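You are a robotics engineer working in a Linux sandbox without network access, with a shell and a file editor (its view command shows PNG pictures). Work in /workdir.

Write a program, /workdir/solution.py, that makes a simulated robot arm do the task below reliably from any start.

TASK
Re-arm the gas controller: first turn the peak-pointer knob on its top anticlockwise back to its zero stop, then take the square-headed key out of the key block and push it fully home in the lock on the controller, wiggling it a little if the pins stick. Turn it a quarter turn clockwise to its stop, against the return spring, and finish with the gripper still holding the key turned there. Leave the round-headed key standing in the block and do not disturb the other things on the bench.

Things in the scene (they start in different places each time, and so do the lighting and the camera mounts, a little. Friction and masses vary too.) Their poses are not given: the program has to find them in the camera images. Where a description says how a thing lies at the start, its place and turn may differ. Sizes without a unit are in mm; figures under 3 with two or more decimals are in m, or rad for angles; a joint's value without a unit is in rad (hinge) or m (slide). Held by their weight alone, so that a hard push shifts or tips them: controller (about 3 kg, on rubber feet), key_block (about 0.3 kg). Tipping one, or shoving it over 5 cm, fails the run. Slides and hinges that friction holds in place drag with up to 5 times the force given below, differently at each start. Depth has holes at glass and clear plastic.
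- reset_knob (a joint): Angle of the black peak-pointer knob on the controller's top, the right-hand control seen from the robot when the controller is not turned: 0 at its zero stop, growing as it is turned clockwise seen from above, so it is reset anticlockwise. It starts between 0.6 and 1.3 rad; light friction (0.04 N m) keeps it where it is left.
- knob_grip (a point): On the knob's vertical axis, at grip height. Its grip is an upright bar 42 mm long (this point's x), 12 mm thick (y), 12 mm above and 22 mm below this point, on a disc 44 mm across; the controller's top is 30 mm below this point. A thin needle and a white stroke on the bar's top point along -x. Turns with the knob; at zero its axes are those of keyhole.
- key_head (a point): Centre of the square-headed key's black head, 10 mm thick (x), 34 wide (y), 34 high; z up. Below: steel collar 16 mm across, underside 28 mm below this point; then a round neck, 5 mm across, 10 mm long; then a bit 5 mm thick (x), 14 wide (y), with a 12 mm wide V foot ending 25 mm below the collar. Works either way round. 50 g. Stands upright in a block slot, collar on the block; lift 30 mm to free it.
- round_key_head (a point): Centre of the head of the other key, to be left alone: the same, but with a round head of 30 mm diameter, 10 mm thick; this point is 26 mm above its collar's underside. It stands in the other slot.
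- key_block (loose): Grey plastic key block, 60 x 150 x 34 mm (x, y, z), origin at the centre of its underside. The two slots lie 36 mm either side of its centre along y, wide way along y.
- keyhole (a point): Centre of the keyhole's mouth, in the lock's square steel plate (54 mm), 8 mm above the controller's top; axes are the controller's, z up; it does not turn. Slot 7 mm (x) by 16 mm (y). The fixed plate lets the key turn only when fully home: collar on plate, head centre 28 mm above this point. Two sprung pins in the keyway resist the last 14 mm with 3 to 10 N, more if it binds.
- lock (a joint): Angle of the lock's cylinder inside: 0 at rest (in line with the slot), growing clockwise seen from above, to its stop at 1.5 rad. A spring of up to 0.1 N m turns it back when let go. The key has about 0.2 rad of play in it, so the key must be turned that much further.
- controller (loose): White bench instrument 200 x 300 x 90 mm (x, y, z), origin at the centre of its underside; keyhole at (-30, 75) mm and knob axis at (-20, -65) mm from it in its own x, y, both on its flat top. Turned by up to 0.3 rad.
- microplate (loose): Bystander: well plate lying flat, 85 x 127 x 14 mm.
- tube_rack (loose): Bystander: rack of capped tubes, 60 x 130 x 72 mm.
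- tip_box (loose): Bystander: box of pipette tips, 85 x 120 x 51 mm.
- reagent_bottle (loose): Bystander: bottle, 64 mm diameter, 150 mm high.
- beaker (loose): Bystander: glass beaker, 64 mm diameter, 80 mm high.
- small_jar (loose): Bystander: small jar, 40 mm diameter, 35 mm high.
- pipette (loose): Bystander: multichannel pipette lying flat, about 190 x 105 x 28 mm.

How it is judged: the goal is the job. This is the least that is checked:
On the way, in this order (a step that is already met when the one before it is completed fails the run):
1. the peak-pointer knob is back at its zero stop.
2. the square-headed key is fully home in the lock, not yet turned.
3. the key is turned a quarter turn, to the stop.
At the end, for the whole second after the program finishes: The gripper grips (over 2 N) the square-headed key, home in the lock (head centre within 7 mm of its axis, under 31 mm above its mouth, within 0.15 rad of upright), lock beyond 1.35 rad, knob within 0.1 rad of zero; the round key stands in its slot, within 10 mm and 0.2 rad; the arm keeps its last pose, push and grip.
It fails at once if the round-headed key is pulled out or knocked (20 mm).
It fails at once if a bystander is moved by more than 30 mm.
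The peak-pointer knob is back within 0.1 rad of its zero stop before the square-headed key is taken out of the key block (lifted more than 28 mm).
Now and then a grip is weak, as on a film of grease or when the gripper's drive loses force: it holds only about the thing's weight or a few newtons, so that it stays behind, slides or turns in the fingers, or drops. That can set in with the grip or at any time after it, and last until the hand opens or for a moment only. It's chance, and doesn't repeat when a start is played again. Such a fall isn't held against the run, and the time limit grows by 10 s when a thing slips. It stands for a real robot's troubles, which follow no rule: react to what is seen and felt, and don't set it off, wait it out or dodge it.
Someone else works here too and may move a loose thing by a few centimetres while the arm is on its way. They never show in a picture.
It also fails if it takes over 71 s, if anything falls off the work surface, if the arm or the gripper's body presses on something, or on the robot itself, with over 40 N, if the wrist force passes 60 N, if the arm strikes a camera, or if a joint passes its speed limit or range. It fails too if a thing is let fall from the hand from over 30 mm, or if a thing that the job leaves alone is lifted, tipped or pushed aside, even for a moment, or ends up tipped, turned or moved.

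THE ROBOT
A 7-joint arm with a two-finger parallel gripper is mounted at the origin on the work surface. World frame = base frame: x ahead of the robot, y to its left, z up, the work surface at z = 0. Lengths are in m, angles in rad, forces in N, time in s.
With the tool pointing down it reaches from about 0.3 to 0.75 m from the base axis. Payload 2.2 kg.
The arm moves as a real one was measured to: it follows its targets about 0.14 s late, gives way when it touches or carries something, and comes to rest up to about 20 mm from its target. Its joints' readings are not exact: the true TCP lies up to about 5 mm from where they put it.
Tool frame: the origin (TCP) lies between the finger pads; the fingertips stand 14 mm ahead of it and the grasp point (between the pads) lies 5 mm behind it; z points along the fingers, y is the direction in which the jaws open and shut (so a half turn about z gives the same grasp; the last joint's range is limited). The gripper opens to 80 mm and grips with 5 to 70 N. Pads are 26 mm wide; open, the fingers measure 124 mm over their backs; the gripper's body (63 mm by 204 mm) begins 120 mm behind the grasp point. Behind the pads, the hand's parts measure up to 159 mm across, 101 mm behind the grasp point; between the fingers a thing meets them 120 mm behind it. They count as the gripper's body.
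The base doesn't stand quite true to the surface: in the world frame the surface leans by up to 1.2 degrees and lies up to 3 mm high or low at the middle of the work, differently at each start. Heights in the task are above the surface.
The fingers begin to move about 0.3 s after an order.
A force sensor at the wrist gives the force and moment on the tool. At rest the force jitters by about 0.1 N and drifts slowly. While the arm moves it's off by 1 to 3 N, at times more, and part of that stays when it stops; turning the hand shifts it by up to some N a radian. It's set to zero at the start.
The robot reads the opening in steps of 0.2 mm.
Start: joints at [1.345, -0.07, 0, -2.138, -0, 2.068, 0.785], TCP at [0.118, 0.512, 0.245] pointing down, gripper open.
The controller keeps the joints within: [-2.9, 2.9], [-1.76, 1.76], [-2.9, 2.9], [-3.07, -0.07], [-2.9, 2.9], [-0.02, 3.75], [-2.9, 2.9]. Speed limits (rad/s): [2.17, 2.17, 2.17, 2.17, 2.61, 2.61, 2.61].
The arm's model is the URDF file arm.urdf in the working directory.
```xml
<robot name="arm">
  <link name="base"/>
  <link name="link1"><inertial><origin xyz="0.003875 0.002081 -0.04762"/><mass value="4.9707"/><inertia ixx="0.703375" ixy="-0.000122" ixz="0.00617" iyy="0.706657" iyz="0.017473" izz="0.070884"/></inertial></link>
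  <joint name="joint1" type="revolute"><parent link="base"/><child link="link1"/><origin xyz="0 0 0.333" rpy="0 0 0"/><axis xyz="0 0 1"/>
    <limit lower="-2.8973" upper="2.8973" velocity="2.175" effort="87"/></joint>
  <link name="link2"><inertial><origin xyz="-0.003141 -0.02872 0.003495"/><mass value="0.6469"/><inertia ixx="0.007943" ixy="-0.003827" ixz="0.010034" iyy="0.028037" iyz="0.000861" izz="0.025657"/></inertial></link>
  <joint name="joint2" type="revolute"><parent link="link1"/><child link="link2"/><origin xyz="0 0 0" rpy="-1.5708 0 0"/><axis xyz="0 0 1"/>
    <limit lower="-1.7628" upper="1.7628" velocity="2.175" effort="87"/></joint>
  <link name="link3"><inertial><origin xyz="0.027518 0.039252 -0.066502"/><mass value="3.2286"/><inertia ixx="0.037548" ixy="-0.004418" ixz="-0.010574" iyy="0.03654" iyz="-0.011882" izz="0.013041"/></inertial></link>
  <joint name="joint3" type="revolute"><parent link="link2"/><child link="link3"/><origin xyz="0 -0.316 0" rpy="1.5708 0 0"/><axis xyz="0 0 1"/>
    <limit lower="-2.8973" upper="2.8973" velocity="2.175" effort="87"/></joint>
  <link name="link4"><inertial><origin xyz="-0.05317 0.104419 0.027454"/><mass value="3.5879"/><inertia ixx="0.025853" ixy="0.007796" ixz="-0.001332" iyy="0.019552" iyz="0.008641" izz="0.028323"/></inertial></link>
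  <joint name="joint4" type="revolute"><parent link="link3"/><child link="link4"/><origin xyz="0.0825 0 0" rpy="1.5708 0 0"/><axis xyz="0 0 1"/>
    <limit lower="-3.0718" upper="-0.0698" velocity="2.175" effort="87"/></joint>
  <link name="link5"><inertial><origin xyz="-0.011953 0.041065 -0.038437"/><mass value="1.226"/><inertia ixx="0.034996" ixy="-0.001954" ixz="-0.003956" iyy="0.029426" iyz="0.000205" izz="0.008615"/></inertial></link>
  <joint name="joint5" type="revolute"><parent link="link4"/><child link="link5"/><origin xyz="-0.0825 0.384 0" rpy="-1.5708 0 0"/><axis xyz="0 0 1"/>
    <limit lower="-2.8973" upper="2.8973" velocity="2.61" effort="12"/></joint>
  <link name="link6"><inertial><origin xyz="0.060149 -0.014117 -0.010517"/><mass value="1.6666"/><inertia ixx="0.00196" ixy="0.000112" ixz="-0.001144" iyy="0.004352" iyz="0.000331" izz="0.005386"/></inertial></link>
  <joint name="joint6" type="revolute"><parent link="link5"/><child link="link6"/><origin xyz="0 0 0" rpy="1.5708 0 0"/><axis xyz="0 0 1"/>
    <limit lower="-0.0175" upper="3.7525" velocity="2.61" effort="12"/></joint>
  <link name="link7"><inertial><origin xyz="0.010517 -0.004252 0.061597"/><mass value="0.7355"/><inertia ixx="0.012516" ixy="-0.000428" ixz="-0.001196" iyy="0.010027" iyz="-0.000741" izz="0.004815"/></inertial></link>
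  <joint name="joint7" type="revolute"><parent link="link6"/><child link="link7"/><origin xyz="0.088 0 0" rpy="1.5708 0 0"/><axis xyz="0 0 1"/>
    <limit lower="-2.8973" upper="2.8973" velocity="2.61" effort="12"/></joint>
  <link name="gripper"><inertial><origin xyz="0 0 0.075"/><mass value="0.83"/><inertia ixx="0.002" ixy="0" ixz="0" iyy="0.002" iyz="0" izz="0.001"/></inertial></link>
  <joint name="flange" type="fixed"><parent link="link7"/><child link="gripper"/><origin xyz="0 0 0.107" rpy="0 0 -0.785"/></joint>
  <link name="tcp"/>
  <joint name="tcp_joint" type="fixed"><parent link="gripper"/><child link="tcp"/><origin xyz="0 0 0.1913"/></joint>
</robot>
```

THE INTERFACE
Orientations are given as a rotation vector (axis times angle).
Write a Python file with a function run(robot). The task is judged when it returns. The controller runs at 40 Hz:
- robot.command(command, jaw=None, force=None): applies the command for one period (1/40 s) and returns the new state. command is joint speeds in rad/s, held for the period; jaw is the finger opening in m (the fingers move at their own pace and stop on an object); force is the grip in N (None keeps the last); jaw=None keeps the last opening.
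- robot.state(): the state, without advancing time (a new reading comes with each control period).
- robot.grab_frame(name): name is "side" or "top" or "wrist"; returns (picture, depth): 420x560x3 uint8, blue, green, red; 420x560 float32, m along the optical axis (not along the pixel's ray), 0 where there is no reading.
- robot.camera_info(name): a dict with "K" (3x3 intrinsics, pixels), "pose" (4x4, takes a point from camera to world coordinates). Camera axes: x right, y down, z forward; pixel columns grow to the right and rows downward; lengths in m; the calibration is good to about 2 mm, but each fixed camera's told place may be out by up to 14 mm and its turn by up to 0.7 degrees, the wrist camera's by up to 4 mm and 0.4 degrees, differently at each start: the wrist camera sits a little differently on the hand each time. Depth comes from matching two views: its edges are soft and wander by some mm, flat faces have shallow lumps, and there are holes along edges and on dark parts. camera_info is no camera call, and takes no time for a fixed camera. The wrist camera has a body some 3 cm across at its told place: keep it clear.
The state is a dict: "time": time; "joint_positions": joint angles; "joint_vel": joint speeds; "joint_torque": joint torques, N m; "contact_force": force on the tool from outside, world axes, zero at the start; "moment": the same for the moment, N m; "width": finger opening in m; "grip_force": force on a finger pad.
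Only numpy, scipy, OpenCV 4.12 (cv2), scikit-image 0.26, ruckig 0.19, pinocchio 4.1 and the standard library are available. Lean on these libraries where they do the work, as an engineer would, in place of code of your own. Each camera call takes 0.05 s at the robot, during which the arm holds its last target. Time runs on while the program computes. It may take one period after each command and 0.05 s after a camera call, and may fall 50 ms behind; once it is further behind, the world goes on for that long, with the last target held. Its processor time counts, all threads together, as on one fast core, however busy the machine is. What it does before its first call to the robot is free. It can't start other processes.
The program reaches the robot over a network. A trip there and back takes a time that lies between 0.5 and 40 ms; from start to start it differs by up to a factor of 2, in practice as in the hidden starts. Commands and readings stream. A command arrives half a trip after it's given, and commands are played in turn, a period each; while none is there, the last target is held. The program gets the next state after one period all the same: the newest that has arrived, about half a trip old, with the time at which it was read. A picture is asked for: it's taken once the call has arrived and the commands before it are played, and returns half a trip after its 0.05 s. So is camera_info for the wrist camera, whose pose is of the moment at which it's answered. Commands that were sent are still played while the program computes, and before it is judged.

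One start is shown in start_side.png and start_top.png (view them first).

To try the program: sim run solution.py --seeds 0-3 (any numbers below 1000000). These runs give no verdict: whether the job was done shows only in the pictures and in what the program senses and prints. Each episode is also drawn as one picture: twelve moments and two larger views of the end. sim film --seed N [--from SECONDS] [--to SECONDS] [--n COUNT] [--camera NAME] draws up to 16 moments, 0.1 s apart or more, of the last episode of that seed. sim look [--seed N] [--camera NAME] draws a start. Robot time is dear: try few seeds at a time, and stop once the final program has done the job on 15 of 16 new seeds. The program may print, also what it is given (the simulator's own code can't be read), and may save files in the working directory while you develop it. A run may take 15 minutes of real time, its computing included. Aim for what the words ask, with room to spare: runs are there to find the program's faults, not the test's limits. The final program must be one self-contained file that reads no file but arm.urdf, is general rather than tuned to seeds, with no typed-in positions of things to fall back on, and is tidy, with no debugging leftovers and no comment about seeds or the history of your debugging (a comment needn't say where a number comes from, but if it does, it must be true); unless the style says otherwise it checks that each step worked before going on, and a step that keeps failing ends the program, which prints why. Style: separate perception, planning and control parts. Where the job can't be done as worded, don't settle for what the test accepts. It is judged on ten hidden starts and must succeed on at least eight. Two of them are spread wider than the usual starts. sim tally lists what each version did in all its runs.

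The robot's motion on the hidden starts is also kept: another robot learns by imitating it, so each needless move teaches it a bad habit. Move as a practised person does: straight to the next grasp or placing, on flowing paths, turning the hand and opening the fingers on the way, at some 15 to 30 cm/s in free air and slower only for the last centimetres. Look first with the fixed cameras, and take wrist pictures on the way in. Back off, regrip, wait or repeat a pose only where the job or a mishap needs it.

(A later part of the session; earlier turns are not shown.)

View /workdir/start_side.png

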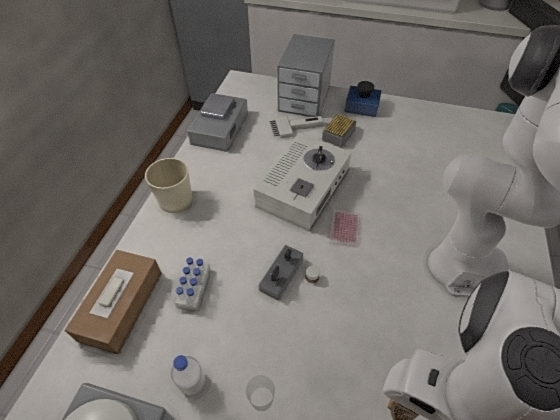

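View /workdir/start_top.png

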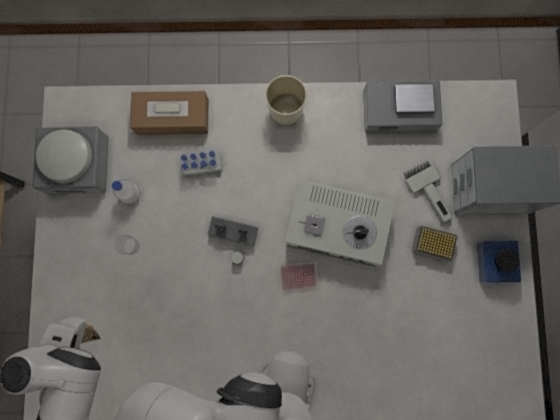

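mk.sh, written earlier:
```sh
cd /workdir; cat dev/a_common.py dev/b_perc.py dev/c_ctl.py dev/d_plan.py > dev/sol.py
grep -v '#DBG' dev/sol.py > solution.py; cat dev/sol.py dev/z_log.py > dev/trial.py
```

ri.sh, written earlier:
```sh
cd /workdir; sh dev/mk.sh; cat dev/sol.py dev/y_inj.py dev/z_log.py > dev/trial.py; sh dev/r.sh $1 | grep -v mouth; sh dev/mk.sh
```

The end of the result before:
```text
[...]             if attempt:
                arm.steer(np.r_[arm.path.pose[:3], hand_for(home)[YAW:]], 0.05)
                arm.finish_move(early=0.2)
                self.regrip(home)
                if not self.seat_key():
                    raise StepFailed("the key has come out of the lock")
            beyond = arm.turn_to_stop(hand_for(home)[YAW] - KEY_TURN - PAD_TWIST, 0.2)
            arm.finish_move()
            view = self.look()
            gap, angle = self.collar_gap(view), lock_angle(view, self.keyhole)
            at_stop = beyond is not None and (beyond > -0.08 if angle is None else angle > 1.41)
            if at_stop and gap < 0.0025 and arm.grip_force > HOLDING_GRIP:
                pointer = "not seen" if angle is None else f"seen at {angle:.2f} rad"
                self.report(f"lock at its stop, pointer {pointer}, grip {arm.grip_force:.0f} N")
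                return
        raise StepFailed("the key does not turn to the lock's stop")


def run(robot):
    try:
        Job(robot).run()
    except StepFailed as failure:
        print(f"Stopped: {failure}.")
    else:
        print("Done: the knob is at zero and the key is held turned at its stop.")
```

```bash
cd /workdir; PYTHONPATH=dev python - <<'E'
from ed import *
sub(D,'''            if has_slipped(self.hold) or not self.arm.grip_is_firm:
''','''            poor_grip = has_slipped(self.hold) or not self.arm.grip_is_firm
            if poor_grip and (gap <= HOME_GAP or attempt > 0):      # it stands safest once it is home
''')
sub(D,'''        for attempt in range(TRIES):
            home = raised(self.keyhole, HEAD_TO_COLLAR)
            self.arm.press''','''        for attempt in range(TRIES + 2):
            home = raised(self.keyhole, HEAD_TO_COLLAR)
            self.arm.press''')
sub(D,"            if arm.grip_is_firm and self.still_holding(self.look()) and arm.grip_is_firm and","            held = arm.grip_is_firm and self.still_holding(self.look())\n            if held and arm.grip_is_firm and")
sub(D,"        self.block = raised(self.block, BLOCK_HEIGHT - CONTROLLER_HEIGHT - height_above(self.block, self.top))\n","        level = raised(self.top, BLOCK_HEIGHT - CONTROLLER_HEIGHT)\n        self.block = raised(self.block, -height_above(self.block, level))\n")
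sub(D,"lambda: shifted(self.top, KNOB_ON_TOP + [0, 0, 0.085], -KNOB","lambda: shifted(self.top, hover, -KNOB")
sub(D,"        arm.jaw, goal = OPENING, None\n","        arm.jaw, goal = OPENING, None\n        hover = KNOB_ON_TOP + [0, 0, 0.085]\n")
sub(D,"0.05 * attempt","0.04 * attempt")
sub(C,"            if way * (running - self.moment[Z]) > 0.22 + 0.2 * (left > 0.15) or way * (at_rest - self.moment[Z]) > 0.8:","            rise, total = way * (running - self.moment[Z]), way * (at_rest - self.moment[Z])\n            if rise > (0.42 if left > 0.15 else 0.22) or total > 0.8:")
sub(C,"        stiffness, damping, inertia = model","        # The target is set off from the path by as much as makes the servo give the torque needed.\n        stiffness, damping, inertia = model")
sub(C,"        self.free_force = np.zeros(3)\n","        self.free_force = np.zeros(3)   # what the sensor reads with nothing touching\n")
sub(B,"    crest = np.maximum(darkness - 0.7 * darkness.max(), 0) * (np.abs(angles - angles[darkness.argmax()]) < 0.08)\n","    crest = np.maximum(darkness - 0.7 * darkness.max(), 0)\n    crest *= np.abs(angles - angles[darkness.argmax()]) < 0.08\n")
f='dev/y_inj.py'
sub(f,"'26539':'weakturn','25648':'weakknob'","'26539':'wiggle','25648':'drop'")
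sub(f,"    if mode=='moved':","""    if mode=='drop':hook(Job,'insert_key')
    if mode=='wiggle':
        cg=Job.collar_gap
        def c(s,v):
            g=cg(s,v)
            if not S['used']:S['used']=True;s.hold=s.hold._replace(up=.004);return .004
            return g
        Job.collar_gap=c
    if mode=='moved':""")
sub(f,"                elif mode=='behind'","                elif mode=='drop':\n                    if 10<S['n']<22:jaw=.013\n                elif mode=='behind'")
E
sh dev/ri.sh 14-15 | grep -v hold
```

```text
seed 14: ran (20.02 s)
  {'wrist_N': 27.67, 'joint_speed': 0.5}
    INJECT wiggle
    knob turned 5.8 0.0351
     6.6 s: knob at its stop, seen at -0.00 rad
    pressed 12.8 0.0202 7.9060 0
    gap 0.0205 [ 0.0009 -0.0023  0.0481]
    pressed 16.4083 0.0028 27.5641 100
    gap -0.0009 [ 0.     -0.0011  0.0258]
    16.5 s: key home, collar gap -1.0 mm
    gap -0.0012 [-0.0011  0.0009  0.0261]
    key turned 18.725 0.0523 1.5259 55.1135
    18.7 s: lock at its stop, pointer seen at 1.53 rad, grip 55 N
    Done: the knob is at zero and the key is held turned at its stop.
    GRIP 4.4:31/10.1 6.1:16/11.3 6.2:4/12.4 9.8:55/7.7
    log 26539
seed 15: ran (13.94 s)
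  {'wrist_N': 2.9, 'joint_speed': 0.5}
    INJECT drop
    knob turned 5.8417 0.0603
     6.6 s: knob at its stop, seen at -0.01 rad
    Stopped: the key fell out of the hand.
    GRIP 4.3:30/10.1 6.2:16/11.6 6.2:4/12.8 10.3:56/7.9 11.6:26/8.4 11.6:6/9.7 11.6:0/11.1
    log 25648
2 run
```

```bash
cd /workdir; head -28 dev/out_14-15.txt | cut -c1-120 | tail -19; python - <<'E'
import pickle,numpy as np
np.set_printoptions(suppress=True,precision=1,linewidth=170)
S=np.array(pickle.load(open('dev/log/26539.pkl','rb'))['steps']);k=(S[:,0]>11.7)&(S[:,0]<13.6)
print(np.c_[S[k,0]*10,S[k,1:4]*1e3,S[k,5:7]*1e3,S[k,8:11]*1e3,S[k,14:17],S[k,22]][::2])
E
python dev/v5.py 26539:10.1 26539:11.5 26539:12 26539:12.9 26539:16.5
```

View /workdir/dev/w.jpg

```text
    knob 6.5583 (array([ 0.648 , -0.0936,  0.1258,  0.2259, -0.0088, -0.0156]), np.float64(-0.0034723436388532924))
     6.6 s: knob at its stop, seen at -0.00 rad
    crowns [0.0437 0.038 ]
    key 8.1167 [ 0.4005  0.1667  0.0628 -0.1741 -0.0034 -0.0107]
    crowns [0.0439 0.0386]
    key 8.75 [ 0.3999  0.1667  0.0624 -0.1769 -0.005  -0.0142]
    grasp 9.8 0.007728 54.99994933605194
       hold [-0.0008 -0.0008  0.03  ] 168 328 726
       hold [-0.0007 -0.0014 -0.045 ] 124 310 714
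       mouth 0.5836151 [-0.3378 -0.254 ]
    hole 11.6667 [ 0.6055  0.0402  0.1026  0.2273 -0.0098 -0.0126]
       hold [-0.001 -0.001  0.   ] 162 346 724
       mouth 0.57833415 [ 0.0512 -0.5344]
    hole 12.15 [ 0.6056  0.0404  0.1023  0.2279 -0.0093 -0.0134]
    pressed 12.8 0.02021028491088808 7.906063935713945 0
       hold [-0.0012 -0.001  -0.015 ] 161 375 773
    gap 0.020576471188889885 [ 0.0009 -0.0023  0.0481]
    pressed 16.4083 0.0028226712310046352 27.564182726049264 100
       hold [-0.001 -0.001  0.   ] 157 365 742
[[117.2 602.4  41.7 213.5 -10.6 -14.8 603.3  42.2 213.3   1.5  -0.7   0.3   0. ]
 [117.7 604.5  41.9 213.  -10.5 -15.1 604.7  42.2 211.9   1.4   0.    0.2   0. ]
 [118.2 604.2  42.2 211.1 -10.7 -13.1 605.   42.  209.    0.5  -0.7   0.1   0. ]
 [118.7 604.4  42.9 207.9 -10.9 -15.3 604.8  42.  204.4  -0.    0.6   0.4   0. ]
 [119.2 605.2  43.1 203.3 -17.6 -21.8 604.5  42.  198.7   0.3   0.3   0.3   0. ]
 [119.7 605.4  42.8 197.4 -30.8 -26.3 604.5  42.  192.6   1.   -0.5   0.2   0. ]
 [120.2 604.8  43.1 190.8 -43.3 -26.9 604.5  42.  186.7  -0.6  -0.3  -0.3   0. ]
 [120.7 604.3  43.8 184.7 -53.9 -26.7 604.5  42.  181.6  -0.5  -0.   -1.6   0. ]
 [121.8 604.6  43.2 176.2 -72.8 -28.4 604.7  41.3 174.6   0.1   0.7  -1.4   0. ]
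 [122.2 604.8  42.4 173.8 -76.1 -28.2 604.6  41.3 172.1   0.4   0.3  -0.9   0. ]
 [122.8 604.8  42.4 171.4 -76.3 -26.2 604.6  41.6 169.2   0.    0.2  -0.2   0. ]
 [123.2 604.8  42.1 168.3 -76.5 -23.7 604.7  41.8 165.9   0.4   0.6  -0.5   0. ]
 [123.8 604.8  41.3 165.  -76.  -20.6 604.7  41.8 162.9   0.1   0.6  -1.1   0. ]
 [124.2 604.6  41.3 162.  -67.9 -17.1 604.7  41.8 160.5   0.7   0.4  -1.7   0. ]
 [124.8 604.7  41.8 159.7 -53.8 -14.2 604.7  41.8 158.3  -0.1   0.4  -0.9   0. ]
 [125.2 605.3  41.3 157.7 -41.5 -13.5 604.7  41.8 156.    0.9  -0.3  -0.7   0. ]
 [125.8 605.8  40.4 155.9 -31.9 -13.9 604.8  41.7 154.    0.7  -0.6  -0.6   0. ]
 [126.2 606.   40.  153.9 -23.6 -14.1 605.   41.5 152.1   0.1  -0.3   0.3   0. ]
 [126.8 606.   40.2 151.9 -17.3 -14.2 605.2  41.2 150.2  -1.3  -0.6   8.4   0. ]
 [127.2 606.1  40.1 151.8 -15.5 -14.7 605.4  41.  148.3  -1.5   0.    5.2   1.1]
 [127.8 606.1  40.  151.7 -14.5 -14.7 605.5  40.9 146.7  -1.7   0.    7.7   3.4]
 [128.2 606.1  39.9 151.4 -13.6 -14.9 606.1  40.  151.5  -2.2   0.6   9.6   0. ]
 [129.3 605.2  40.5 147.6 -12.  -12.2 606.   40.  151.1  -0.4   1.   -1.6   0. ]
 [129.8 605.   40.5 145.9 -12.1 -10.5 605.9  40.1 149.8  -0.2   0.6  -1.6   0. ]
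 [130.3 605.2  40.5 145.8 -12.1 -11.  605.8  40.1 147.5  -0.    0.7  -0.3   0. ]
 [130.8 605.7  40.6 146.  -11.9 -13.  605.7  40.2 144.8  -0.1   1.4  -0.5   0. ]
 [131.3 605.8  40.6 145.5 -11.8 -14.3 605.7  40.2 142.3   0.2   1.4   0.2   0. ]
 [131.8 605.8  40.6 144.1 -11.7 -15.3 605.8  40.3 140.5   0.3   1.4   0.4   0.8]
 [132.3 605.4  40.6 142.1 -11.7 -14.6 605.8  40.3 139.6  -1.9  -0.2   3.    1.3]
 [132.8 604.4  40.5 140.5 -11.9 -11.5 605.7  40.3 139.4  -1.9  -0.7   2.7   2.7]
 [133.3 604.2  40.5 139.3 -12.  -10.8 605.6  40.4 139.   -1.5  -0.6   1.3   2.6]
 [133.8 604.2  40.5 138.  -12.  -10.4 605.4  40.4 138.1  -1.    0.    1.3   1.8]
 [134.3 604.5  40.6 136.4 -11.9 -11.2 605.2  40.4 136.3  -1.1  -0.4   4.    1.8]
 [134.8 605.2  40.7 135.6 -11.7 -13.2 605.1  40.4 134.1  -1.   -0.    3.6   1.8]
 [135.3 605.5  40.7 135.  -11.6 -14.3 605.2  40.4 132.1  -0.5  -0.1   4.3   2.9]
 [135.8 605.6  40.7 134.1 -11.4 -15.4 605.2  40.4 130.4  -0.3  -0.3   4.4   4.6]]
```

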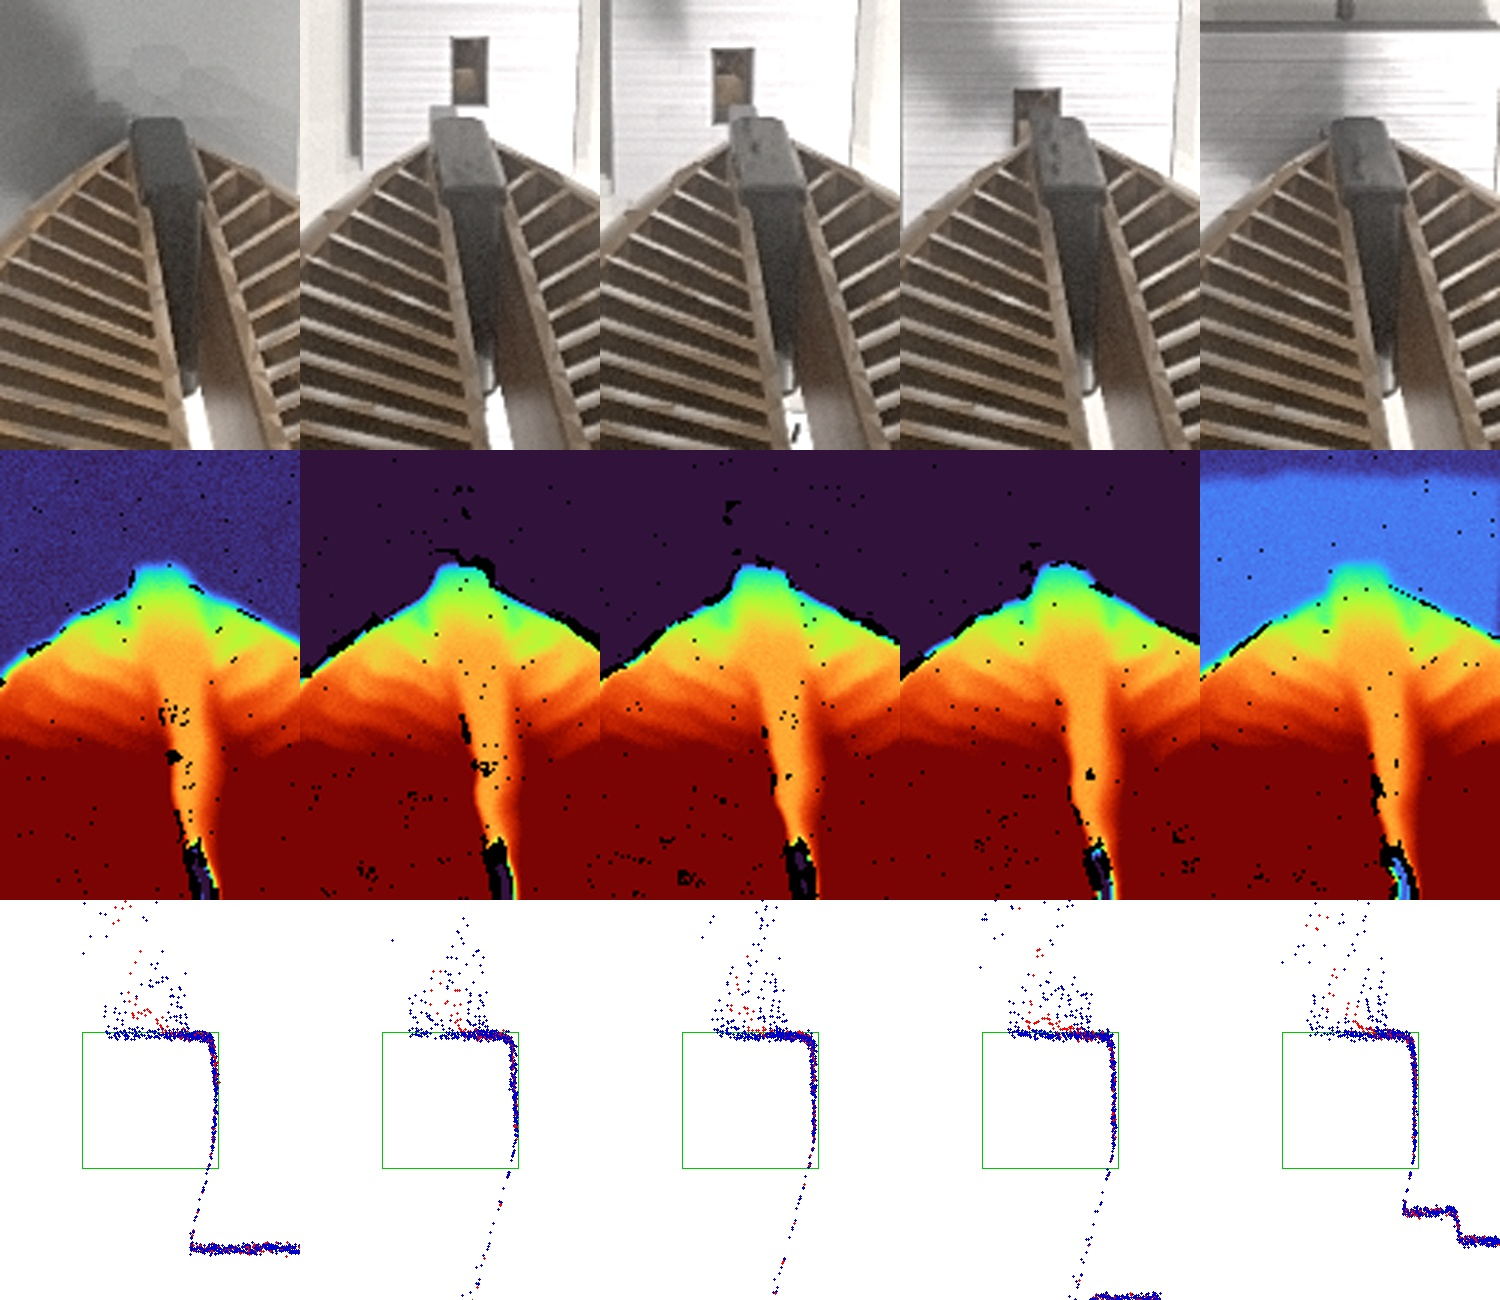

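```bash
cd /workdir; PYTHONPATH=dev python - <<'E'
from ed import *
between(B,"    scores = [densest","    upright = points",'''    scores = np.array([densest(turned.real)[1] + densest(turned.imag)[1]
                       for turned in points * np.exp(1j * tilts)[:, None]])
    crest = np.maximum(scores - 0.8 * scores.max(), 0) * (np.abs(tilts - tilts[scores.argmax()]) < 0.15)
    tilt = crest @ tilts / crest.sum()
''')
sub(B,"or max(scores) < 0.3","or scores.max() < 0.3")
between(D,"            if self.upright_tilt is None","            self.hold = hold if","")
between(D,"        self.upright_tilt = None","\n    def run","")
sub(D,"abs(hold.tilt) > 0.07","abs(hold.tilt) > 0.075")
sub(D,".max() < 0.08",".max() < 18 * tolerance")
E
sh dev/mk.sh; python dev/t3.py | awk '/pkl/{printf "\n%s ",$1} /hold/{gsub(/[][]/,"");printf "%.3f ",$4}'; echo; sim run solution.py --seeds 100-107 | sed -E 's/peaks \(.*limit\): //' | grep -v printed
```

```text

dev/log/24613.pkl -0.009 -0.012 -0.014 -0.017 -0.006 
dev/log/28827.pkl -0.000 0.001 0.002 0.011 0.028 -0.004 -0.005 
dev/log/30762.pkl 0.026 0.027 0.033 0.018 0.018 
dev/log/26115.pkl 0.031 0.039 0.017 0.018 0.003 
dev/log/31055.pkl -0.005 -0.003 -0.013 -0.009 -0.004 
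dev/log/26539.pkl 0.013 -0.032 0.002 -0.008 -0.001 -0.035 
dev/log/30405.pkl 0.034 -0.011 0.020 -0.026 0.059 0.035 
dev/log/26069.pkl 0.017 0.002 0.011 0.008 0.002 
dev/log/27675.pkl 0.010 -0.008 0.020 0.015 0.018 
dev/log/26951.pkl 0.025 0.029 0.017 0.041 0.024 0.021 
dev/log/22595.pkl -0.007 0.008 0.011 -0.019 -0.008 0.004 
dev/log/26849.pkl 0.016 -0.000 0.028 0.023 -0.001 
dev/log/24413.pkl -0.053 -0.032 -0.027 -0.032 -0.045 -0.020 -0.036 -0.015 
dev/log/25905.pkl 0.009 -0.002 -0.003 -0.003 0.006 
dev/log/24032.pkl 0.019 0.022 0.009 0.011 0.027 
dev/log/29384.pkl 0.007 0.017 -0.000 0.017 0.006 
dev/log/25648.pkl -0.022 0.004 
dev/log/24445.pkl 0.013 0.012 0.005 0.016 0.019 0.024 0.040 
seed 100: ran (18.15 s)
  {'wrist_N': 16.06, 'joint_speed': 0.5}
     6.7 s: knob at its stop, seen at -0.01 rad
    14.6 s: key home, collar gap -0.0 mm
    16.9 s: lock at its stop, pointer seen at 1.52 rad, grip 55 N
    Done: the knob is at zero and the key is held turned at its stop.
seed 101: ran (17.97 s)
  {'wrist_N': 18.16, 'joint_speed': 0.5}
     6.7 s: knob at its stop, seen at -0.01 rad
    14.5 s: key home, collar gap 0.0 mm
    16.7 s: lock at its stop, pointer seen at 1.52 rad, grip 56 N
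    Done: the knob is at zero and the key is held turned at its stop.
seed 102: ran (19.88 s)
  {'wrist_N': 17.25, 'joint_speed': 0.5}; upsets: ['controller was moved 26 mm at 2.8 s']
     7.2 s: knob at its stop, seen at 0.01 rad
    11.2 s: regripping the key, held with 12 N
    16.3 s: key home, collar gap 0.1 mm
    18.6 s: lock at its stop, pointer seen at 1.53 rad, grip 55 N
    Done: the knob is at zero and the key is held turned at its stop.
seed 103: ran (18.4 s)
  {'wrist_N': 15.18, 'joint_speed': 0.5}; upsets: ['controller was moved 18 mm at 2.5 s']
     7.0 s: knob at its stop, seen at -0.03 rad
    14.9 s: key home, collar gap -0.2 mm
    17.1 s: lock at its stop, pointer seen at 1.52 rad, grip 55 N
    Done: the knob is at zero and the key is held turned at its stop.
seed 104: ran (18.1 s)
  {'wrist_N': 14.99, 'joint_speed': 0.5}
     6.4 s: knob at its stop, seen at -0.03 rad
    14.6 s: key home, collar gap 0.1 mm
    16.8 s: lock at its stop, pointer seen at 1.52 rad, grip 55 N
    Done: the knob is at zero and the key is held turned at its stop.
seed 105: ran (18.04 s)
  {'wrist_N': 16.39, 'joint_speed': 0.5}; upsets: ['controller was moved 29 mm at 3.0 s']
     7.0 s: knob at its stop, seen at -0.03 rad
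    14.5 s: key home, collar gap -0.3 mm
    16.7 s: lock at its stop, pointer seen at 1.52 rad, grip 55 N
    Done: the knob is at zero and the key is held turned at its stop.
seed 106: ran (19.12 s)
  {'wrist_N': 14.75, 'joint_speed': 0.5}
     6.8 s: knob at its stop, seen at -0.00 rad
    15.6 s: key home, collar gap -0.2 mm
    17.8 s: lock at its stop, pointer seen at 1.53 rad, grip 55 N
    Done: the knob is at zero and the key is held turned at its stop.
seed 107: ran (17.2 s)
  {'wrist_N': 15.74, 'joint_speed': 0.5}
     6.6 s: knob at its stop, seen at -0.01 rad
    13.6 s: key home, collar gap -0.5 mm
    15.9 s: lock at its stop, pointer seen at 1.52 rad, grip 55 N
    Done: the knob is at zero and the key is held turned at its stop.
seed 100 drawn, picture: /workdir/pics/film_53_100.png
seed 101 drawn, picture: /workdir/pics/film_53_101.png
seed 102 drawn, picture: /workdir/pics/film_53_102.png
seed 103 drawn, picture: /workdir/pics/film_53_103.png
seed 104 drawn, picture: /workdir/pics/film_53_104.png
seed 105 drawn, picture: /workdir/pics/film_53_105.png
seed 106 drawn, picture: /workdir/pics/film_53_106.png
seed 107 drawn, picture: /workdir/pics/film_53_107.png
8 run
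```

```bash
cd /workdir; sim run solution.py --seeds 108-115 | sed -E 's/peaks \(.*limit\): //' | grep -v -e printed -e drawn; python - <<'E'
import cv2,glob,numpy as np
I=[cv2.imread(glob.glob(f'pics/film_*_{s}.png')[0])[675:] for s in range(100,116)]
I=[np.hstack([cv2.resize(i[60:320,190:600],(284,180)),cv2.resize(i[90:290,110:450],(306,180))]) for i in I];I+=[I[0]*0]*2
cv2.imwrite('dev/w.jpg',np.vstack([np.hstack(I[k:k+3]) for k in range(0,18,3)]))
E
sim tally | tail -20; grep -n -i -e DBG -e seed -e 'open(' solution.py
```

View /workdir/dev/w.jpg

```text
seed 108: ran (19.06 s)
  {'wrist_N': 16.46, 'joint_speed': 0.5}; upsets: ['controller was moved 27 mm at 2.9 s']
     7.0 s: knob at its stop, seen at -0.02 rad
    15.6 s: key home, collar gap -0.3 mm
    17.8 s: lock at its stop, pointer seen at 1.52 rad, grip 55 N
    Done: the knob is at zero and the key is held turned at its stop.
seed 109: ran (17.32 s)
  {'wrist_N': 16.03, 'joint_speed': 0.5}
     6.5 s: knob at its stop, seen at -0.02 rad
    13.8 s: key home, collar gap -0.5 mm
    16.0 s: lock at its stop, pointer seen at 1.51 rad, grip 55 N
    Done: the knob is at zero and the key is held turned at its stop.
seed 110: ran (16.94 s)
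  {'wrist_N': 17.07, 'joint_speed': 0.52}
     6.8 s: knob at its stop, seen at -0.01 rad
    13.3 s: key home, collar gap -0.3 mm
    15.6 s: lock at its stop, pointer seen at 1.52 rad, grip 55 N
    Done: the knob is at zero and the key is held turned at its stop.
seed 111: ran (18.33 s)
  {'wrist_N': 17.25, 'joint_speed': 0.5}
     6.9 s: knob at its stop, seen at -0.01 rad
    14.8 s: key home, collar gap -0.4 mm
    17.0 s: lock at its stop, pointer seen at 1.52 rad, grip 55 N
    Done: the knob is at zero and the key is held turned at its stop.
seed 112: ran (17.02 s)
  {'wrist_N': 14.64, 'joint_speed': 0.5}
     6.6 s: knob at its stop, seen at -0.03 rad
    13.5 s: key home, collar gap -0.3 mm
    15.7 s: lock at its stop, pointer seen at 1.52 rad, grip 55 N
    Done: the knob is at zero and the key is held turned at its stop.
seed 113: ran (18.86 s)
  {'wrist_N': 17.2, 'joint_speed': 0.5}
     6.8 s: knob at its stop, seen at -0.00 rad
    15.4 s: key home, collar gap -0.1 mm
    17.6 s: lock at its stop, pointer seen at 1.51 rad, grip 55 N
    Done: the knob is at zero and the key is held turned at its stop.
seed 114: ran (16.98 s)
  {'wrist_N': 15.6, 'joint_speed': 0.5}
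     6.6 s: knob at its stop, seen at 0.00 rad
    13.5 s: key home, collar gap 0.0 mm
    15.7 s: lock at its stop, pointer seen at 1.52 rad, grip 55 N
    Done: the knob is at zero and the key is held turned at its stop.
seed 115: ran (18.52 s)
  {'wrist_N': 15.3, 'joint_speed': 0.5}
     7.0 s: knob at its stop, seen at -0.00 rad
    15.0 s: key home, collar gap -0.1 mm
    17.2 s: lock at its stop, pointer seen at 1.52 rad, grip 57 N
    Done: the knob is at zero and the key is held turned at its stop.
8 run
version 1, dev/probe0.py: 6 runs, on seeds 0-5; peak wrist force 0 N, highest fall 0 mm, largest shift of a thing to be left alone 0 mm
version 2, dev/probe1.py: 2 runs, on seeds 0-1; peak wrist force 2 N, highest fall 0 mm, largest shift of a thing to be left alone 0 mm
version 3, dev/trial.py: 2 runs, on seeds 2-3; peak wrist force 8 N, highest fall 0 mm, largest shift of a thing to be left alone 1 mm
version 4, dev/trial.py: 4 runs, on seeds 2-5; peak wrist force 26 N, highest fall 22 mm, largest shift of a thing to be left alone 3 mm
version 5, dev/trial.py: 8 runs, on seeds 4-11; peak wrist force 30 N, highest fall 0 mm, largest shift of a thing to be left alone 7 mm
version 6, dev/trial.py: 8 runs, on seeds 12-19; peak wrist force 17 N, highest fall 0 mm, largest shift of a thing to be left alone 3 mm
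version 7, dev/trial.py: 8 runs, on seeds 12-19; peak wrist force 19 N, highest fall 0 mm, largest shift of a thing to be left alone 4 mm
version 8, dev/trial.py: 5 runs, on seeds 12-13,16,18-19; peak wrist force 17 N, highest fall 0 mm, largest shift of a thing to be left alone 3 mm
version 9, dev/trial.py: 2 runs, on seeds 14-15; peak wrist force 28 N, highest fall 109 mm, largest shift of a thing to be left alone 2 mm
version 10, solution.py as it stands: 16 runs, on seeds 100-115; peak wrist force 18 N, highest fall 0 mm, largest shift of a thing to be left alone 4 mm
642:    def open(self, opening):
866:        self.arm.open(OPENING)
889:            arm.open(OPENING)
989:        self.arm.open(0.024)
```

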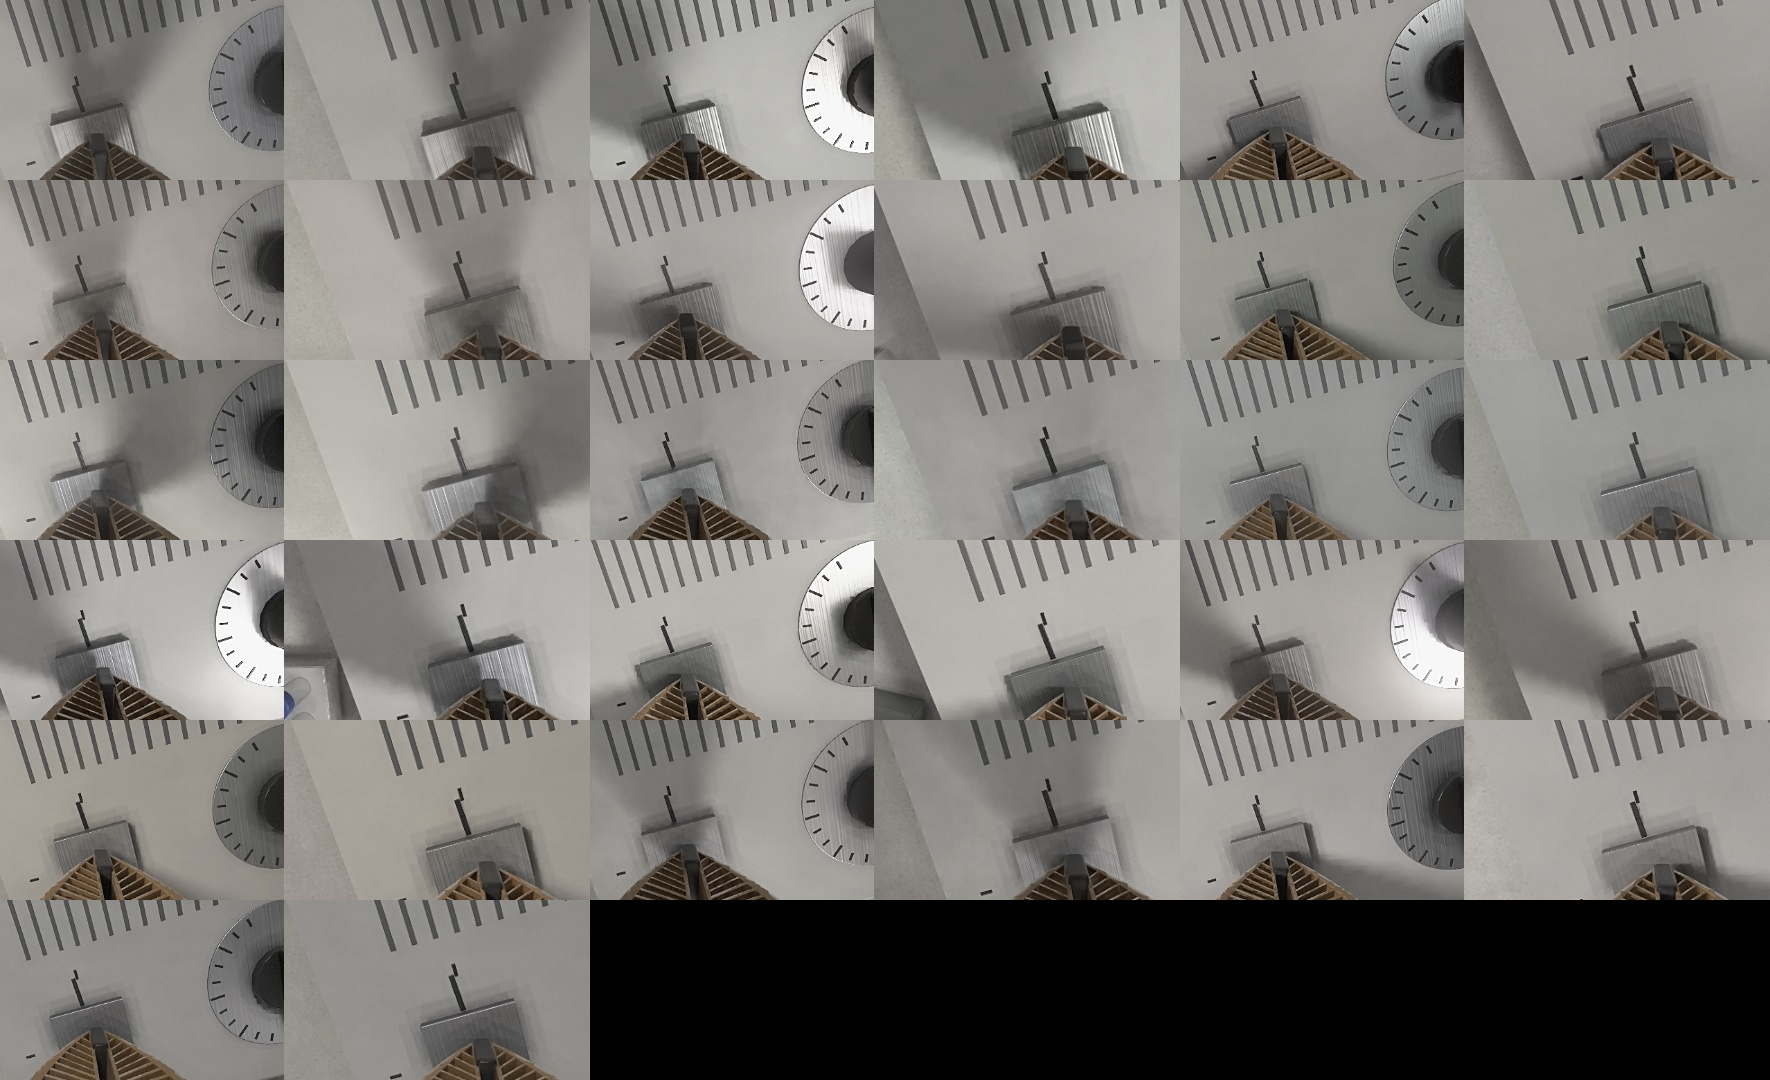

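```bash
cd /workdir; for s in $(seq 100 115); do sim film --seed $s --n 2 --camera top; done > dev/films.txt; head -2 dev/films.txt; python - <<'E'
import sys,pickle,glob;sys.path.insert(0,'dev')
import io,contextlib
from sol import *
np.set_printoptions(suppress=True,precision=1,linewidth=170)
f=[l.split()[-1] for l in open('dev/films.txt')];print(cv2.imread(f[0]).shape)
for n in sorted(glob.glob('dev/log/*.pkl')):
  L=pickle.load(open(n,'rb'));S=np.array(L['steps']);i=np.argmax(S[:,21]>45);j=i+np.argmax(S[i:,3]>S[i,3]+.025)
  d=(S[i:j,1:4]-S[i-3,8:11])@axes(S[i,1:7])*1e3
  print(n,'at close',d[0,:2],'in slot: along',d[:,0].min().round(1),d[:,0].max().round(1),'across',d[:,1].min().round(1),d[:,1].max().round(1))
E
```

```text
picture: /workdir/pics/part_1_100.png
picture: /workdir/pics/part_2_101.png
(450, 1200, 3)
dev/log/22595.pkl at close [-0.1 -0.2] in slot: along -2.2 -0.1 across -0.2 1.1
dev/log/24032.pkl at close [-0.3 -0.1] in slot: along -0.3 1.5 across -0.2 2.0
dev/log/24413.pkl at close [ 0.1 -0.2] in slot: along -1.7 0.1 across -0.2 1.3
dev/log/24445.pkl at close [ 0.  -0.1] in slot: along 0.0 1.7 across -0.2 1.4
dev/log/24613.pkl at close [-0.5 -0.3] in slot: along -0.5 -0.2 across -0.3 2.5
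dev/log/25648.pkl at close [ 0.1 -0.4] in slot: along -1.9 0.1 across -0.6 -0.1
dev/log/25905.pkl at close [-0.2 -0.1] in slot: along -1.3 -0.2 across -0.1 1.7
dev/log/26069.pkl at close [-0.4 -0.1] in slot: along -0.4 0.5 across -0.3 0.3
dev/log/26115.pkl at close [-0.1  0. ] in slot: along -2.5 -0.1 across -0.1 1.0
dev/log/26539.pkl at close [0.3 0. ] in slot: along 0.3 0.8 across 0.0 2.3
dev/log/26849.pkl at close [0.1 0. ] in slot: along 0.1 0.5 across -1.0 0.0
dev/log/26951.pkl at close [-0.3 -0.1] in slot: along -0.3 0.3 across -0.1 2.7
dev/log/27675.pkl at close [-0.1 -0.2] in slot: along -1.2 -0.1 across -0.2 2.7
dev/log/28827.pkl at close [0.  0.1] in slot: along -1.7 1.3 across -4.2 0.9
dev/log/29384.pkl at close [-0.1  0.2] in slot: along -0.1 0.1 across -0.6 0.2
dev/log/30405.pkl at close [-0.3 -0.1] in slot: along -1.0 -0.2 across -0.7 -0.0
dev/log/30762.pkl at close [-0.  -0.1] in slot: along -0.1 0.6 across -1.6 -0.1
dev/log/31055.pkl at close [ 0. -0.] in slot: along -1.6 0.0 across -0.9 -0.0
```

```bash
cd /workdir; python - <<'E'
import cv2,numpy as np
T=[]
for l in open('dev/films.txt'):
    im=cv2.imread(l.split()[-1],0).astype('f4');a,b=im[:,:600],im[:,600:]
    a,b=[x/cv2.GaussianBlur(x,(0,0),12) for x in(a,b)]
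    T.append(cv2.resize(np.clip(np.dstack([a,a,a+2*(b-a)])*150,0,255).astype('u1')[125:310,90:500],None,fx=1.15,fy=1.15))
cv2.imwrite('dev/w.jpg',np.vstack([np.hstack(T[k:k+4]) for k in range(0,16,4)]))
E
```

View /workdir/dev/w.jpg

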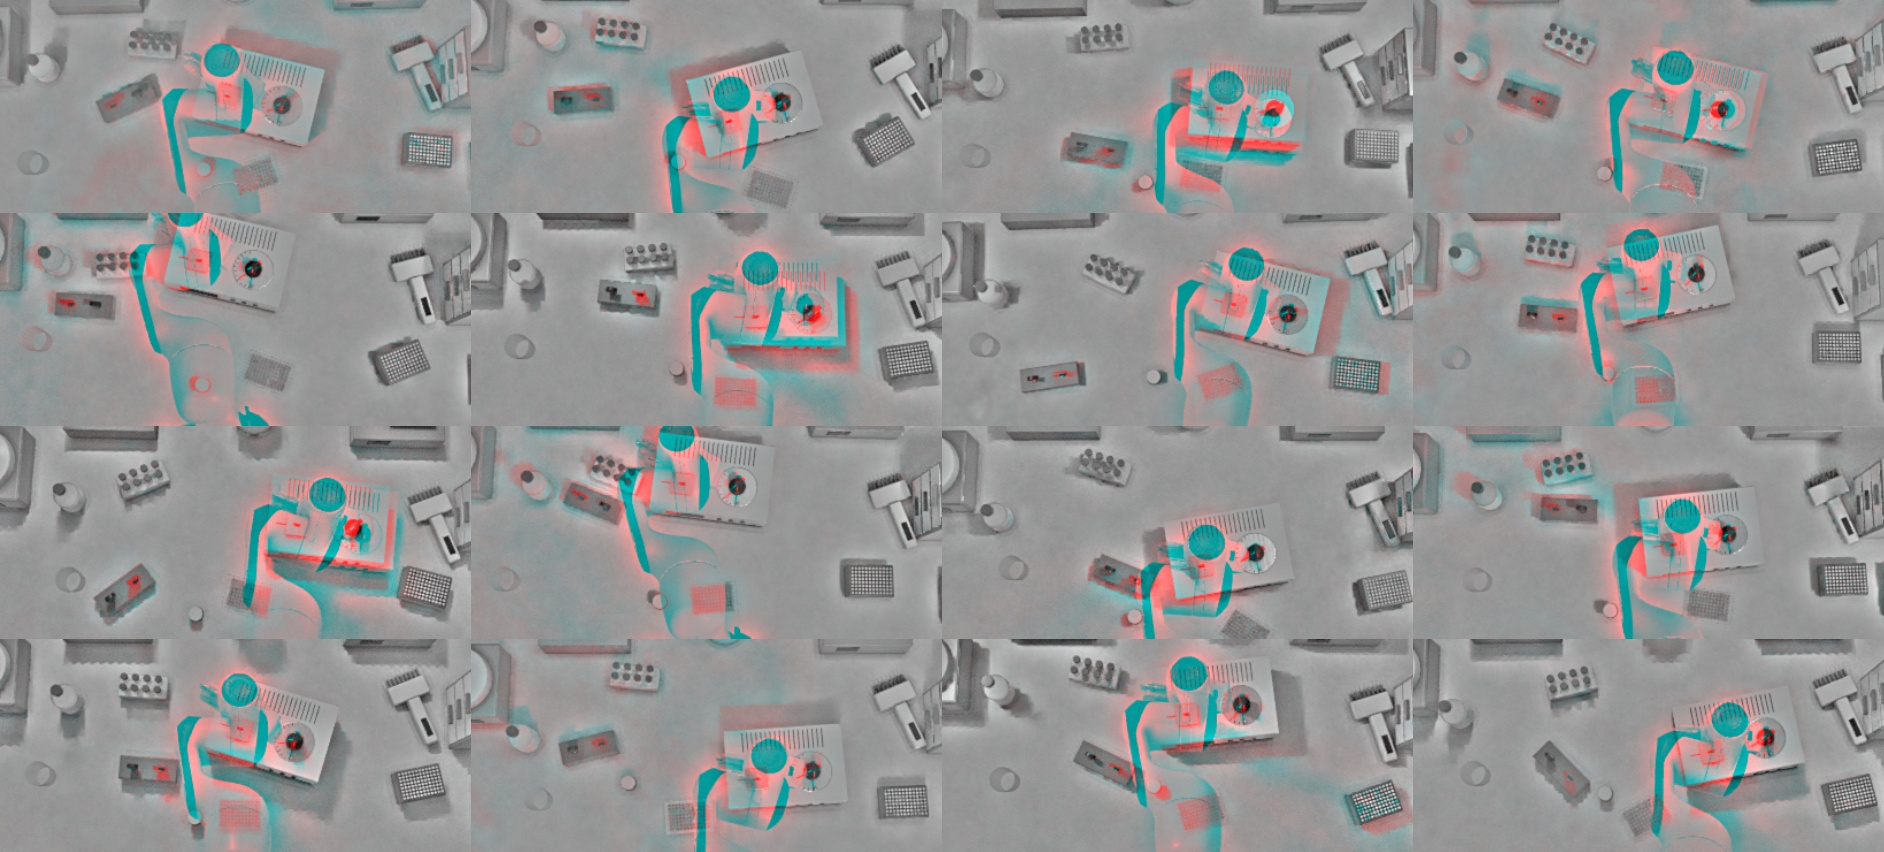

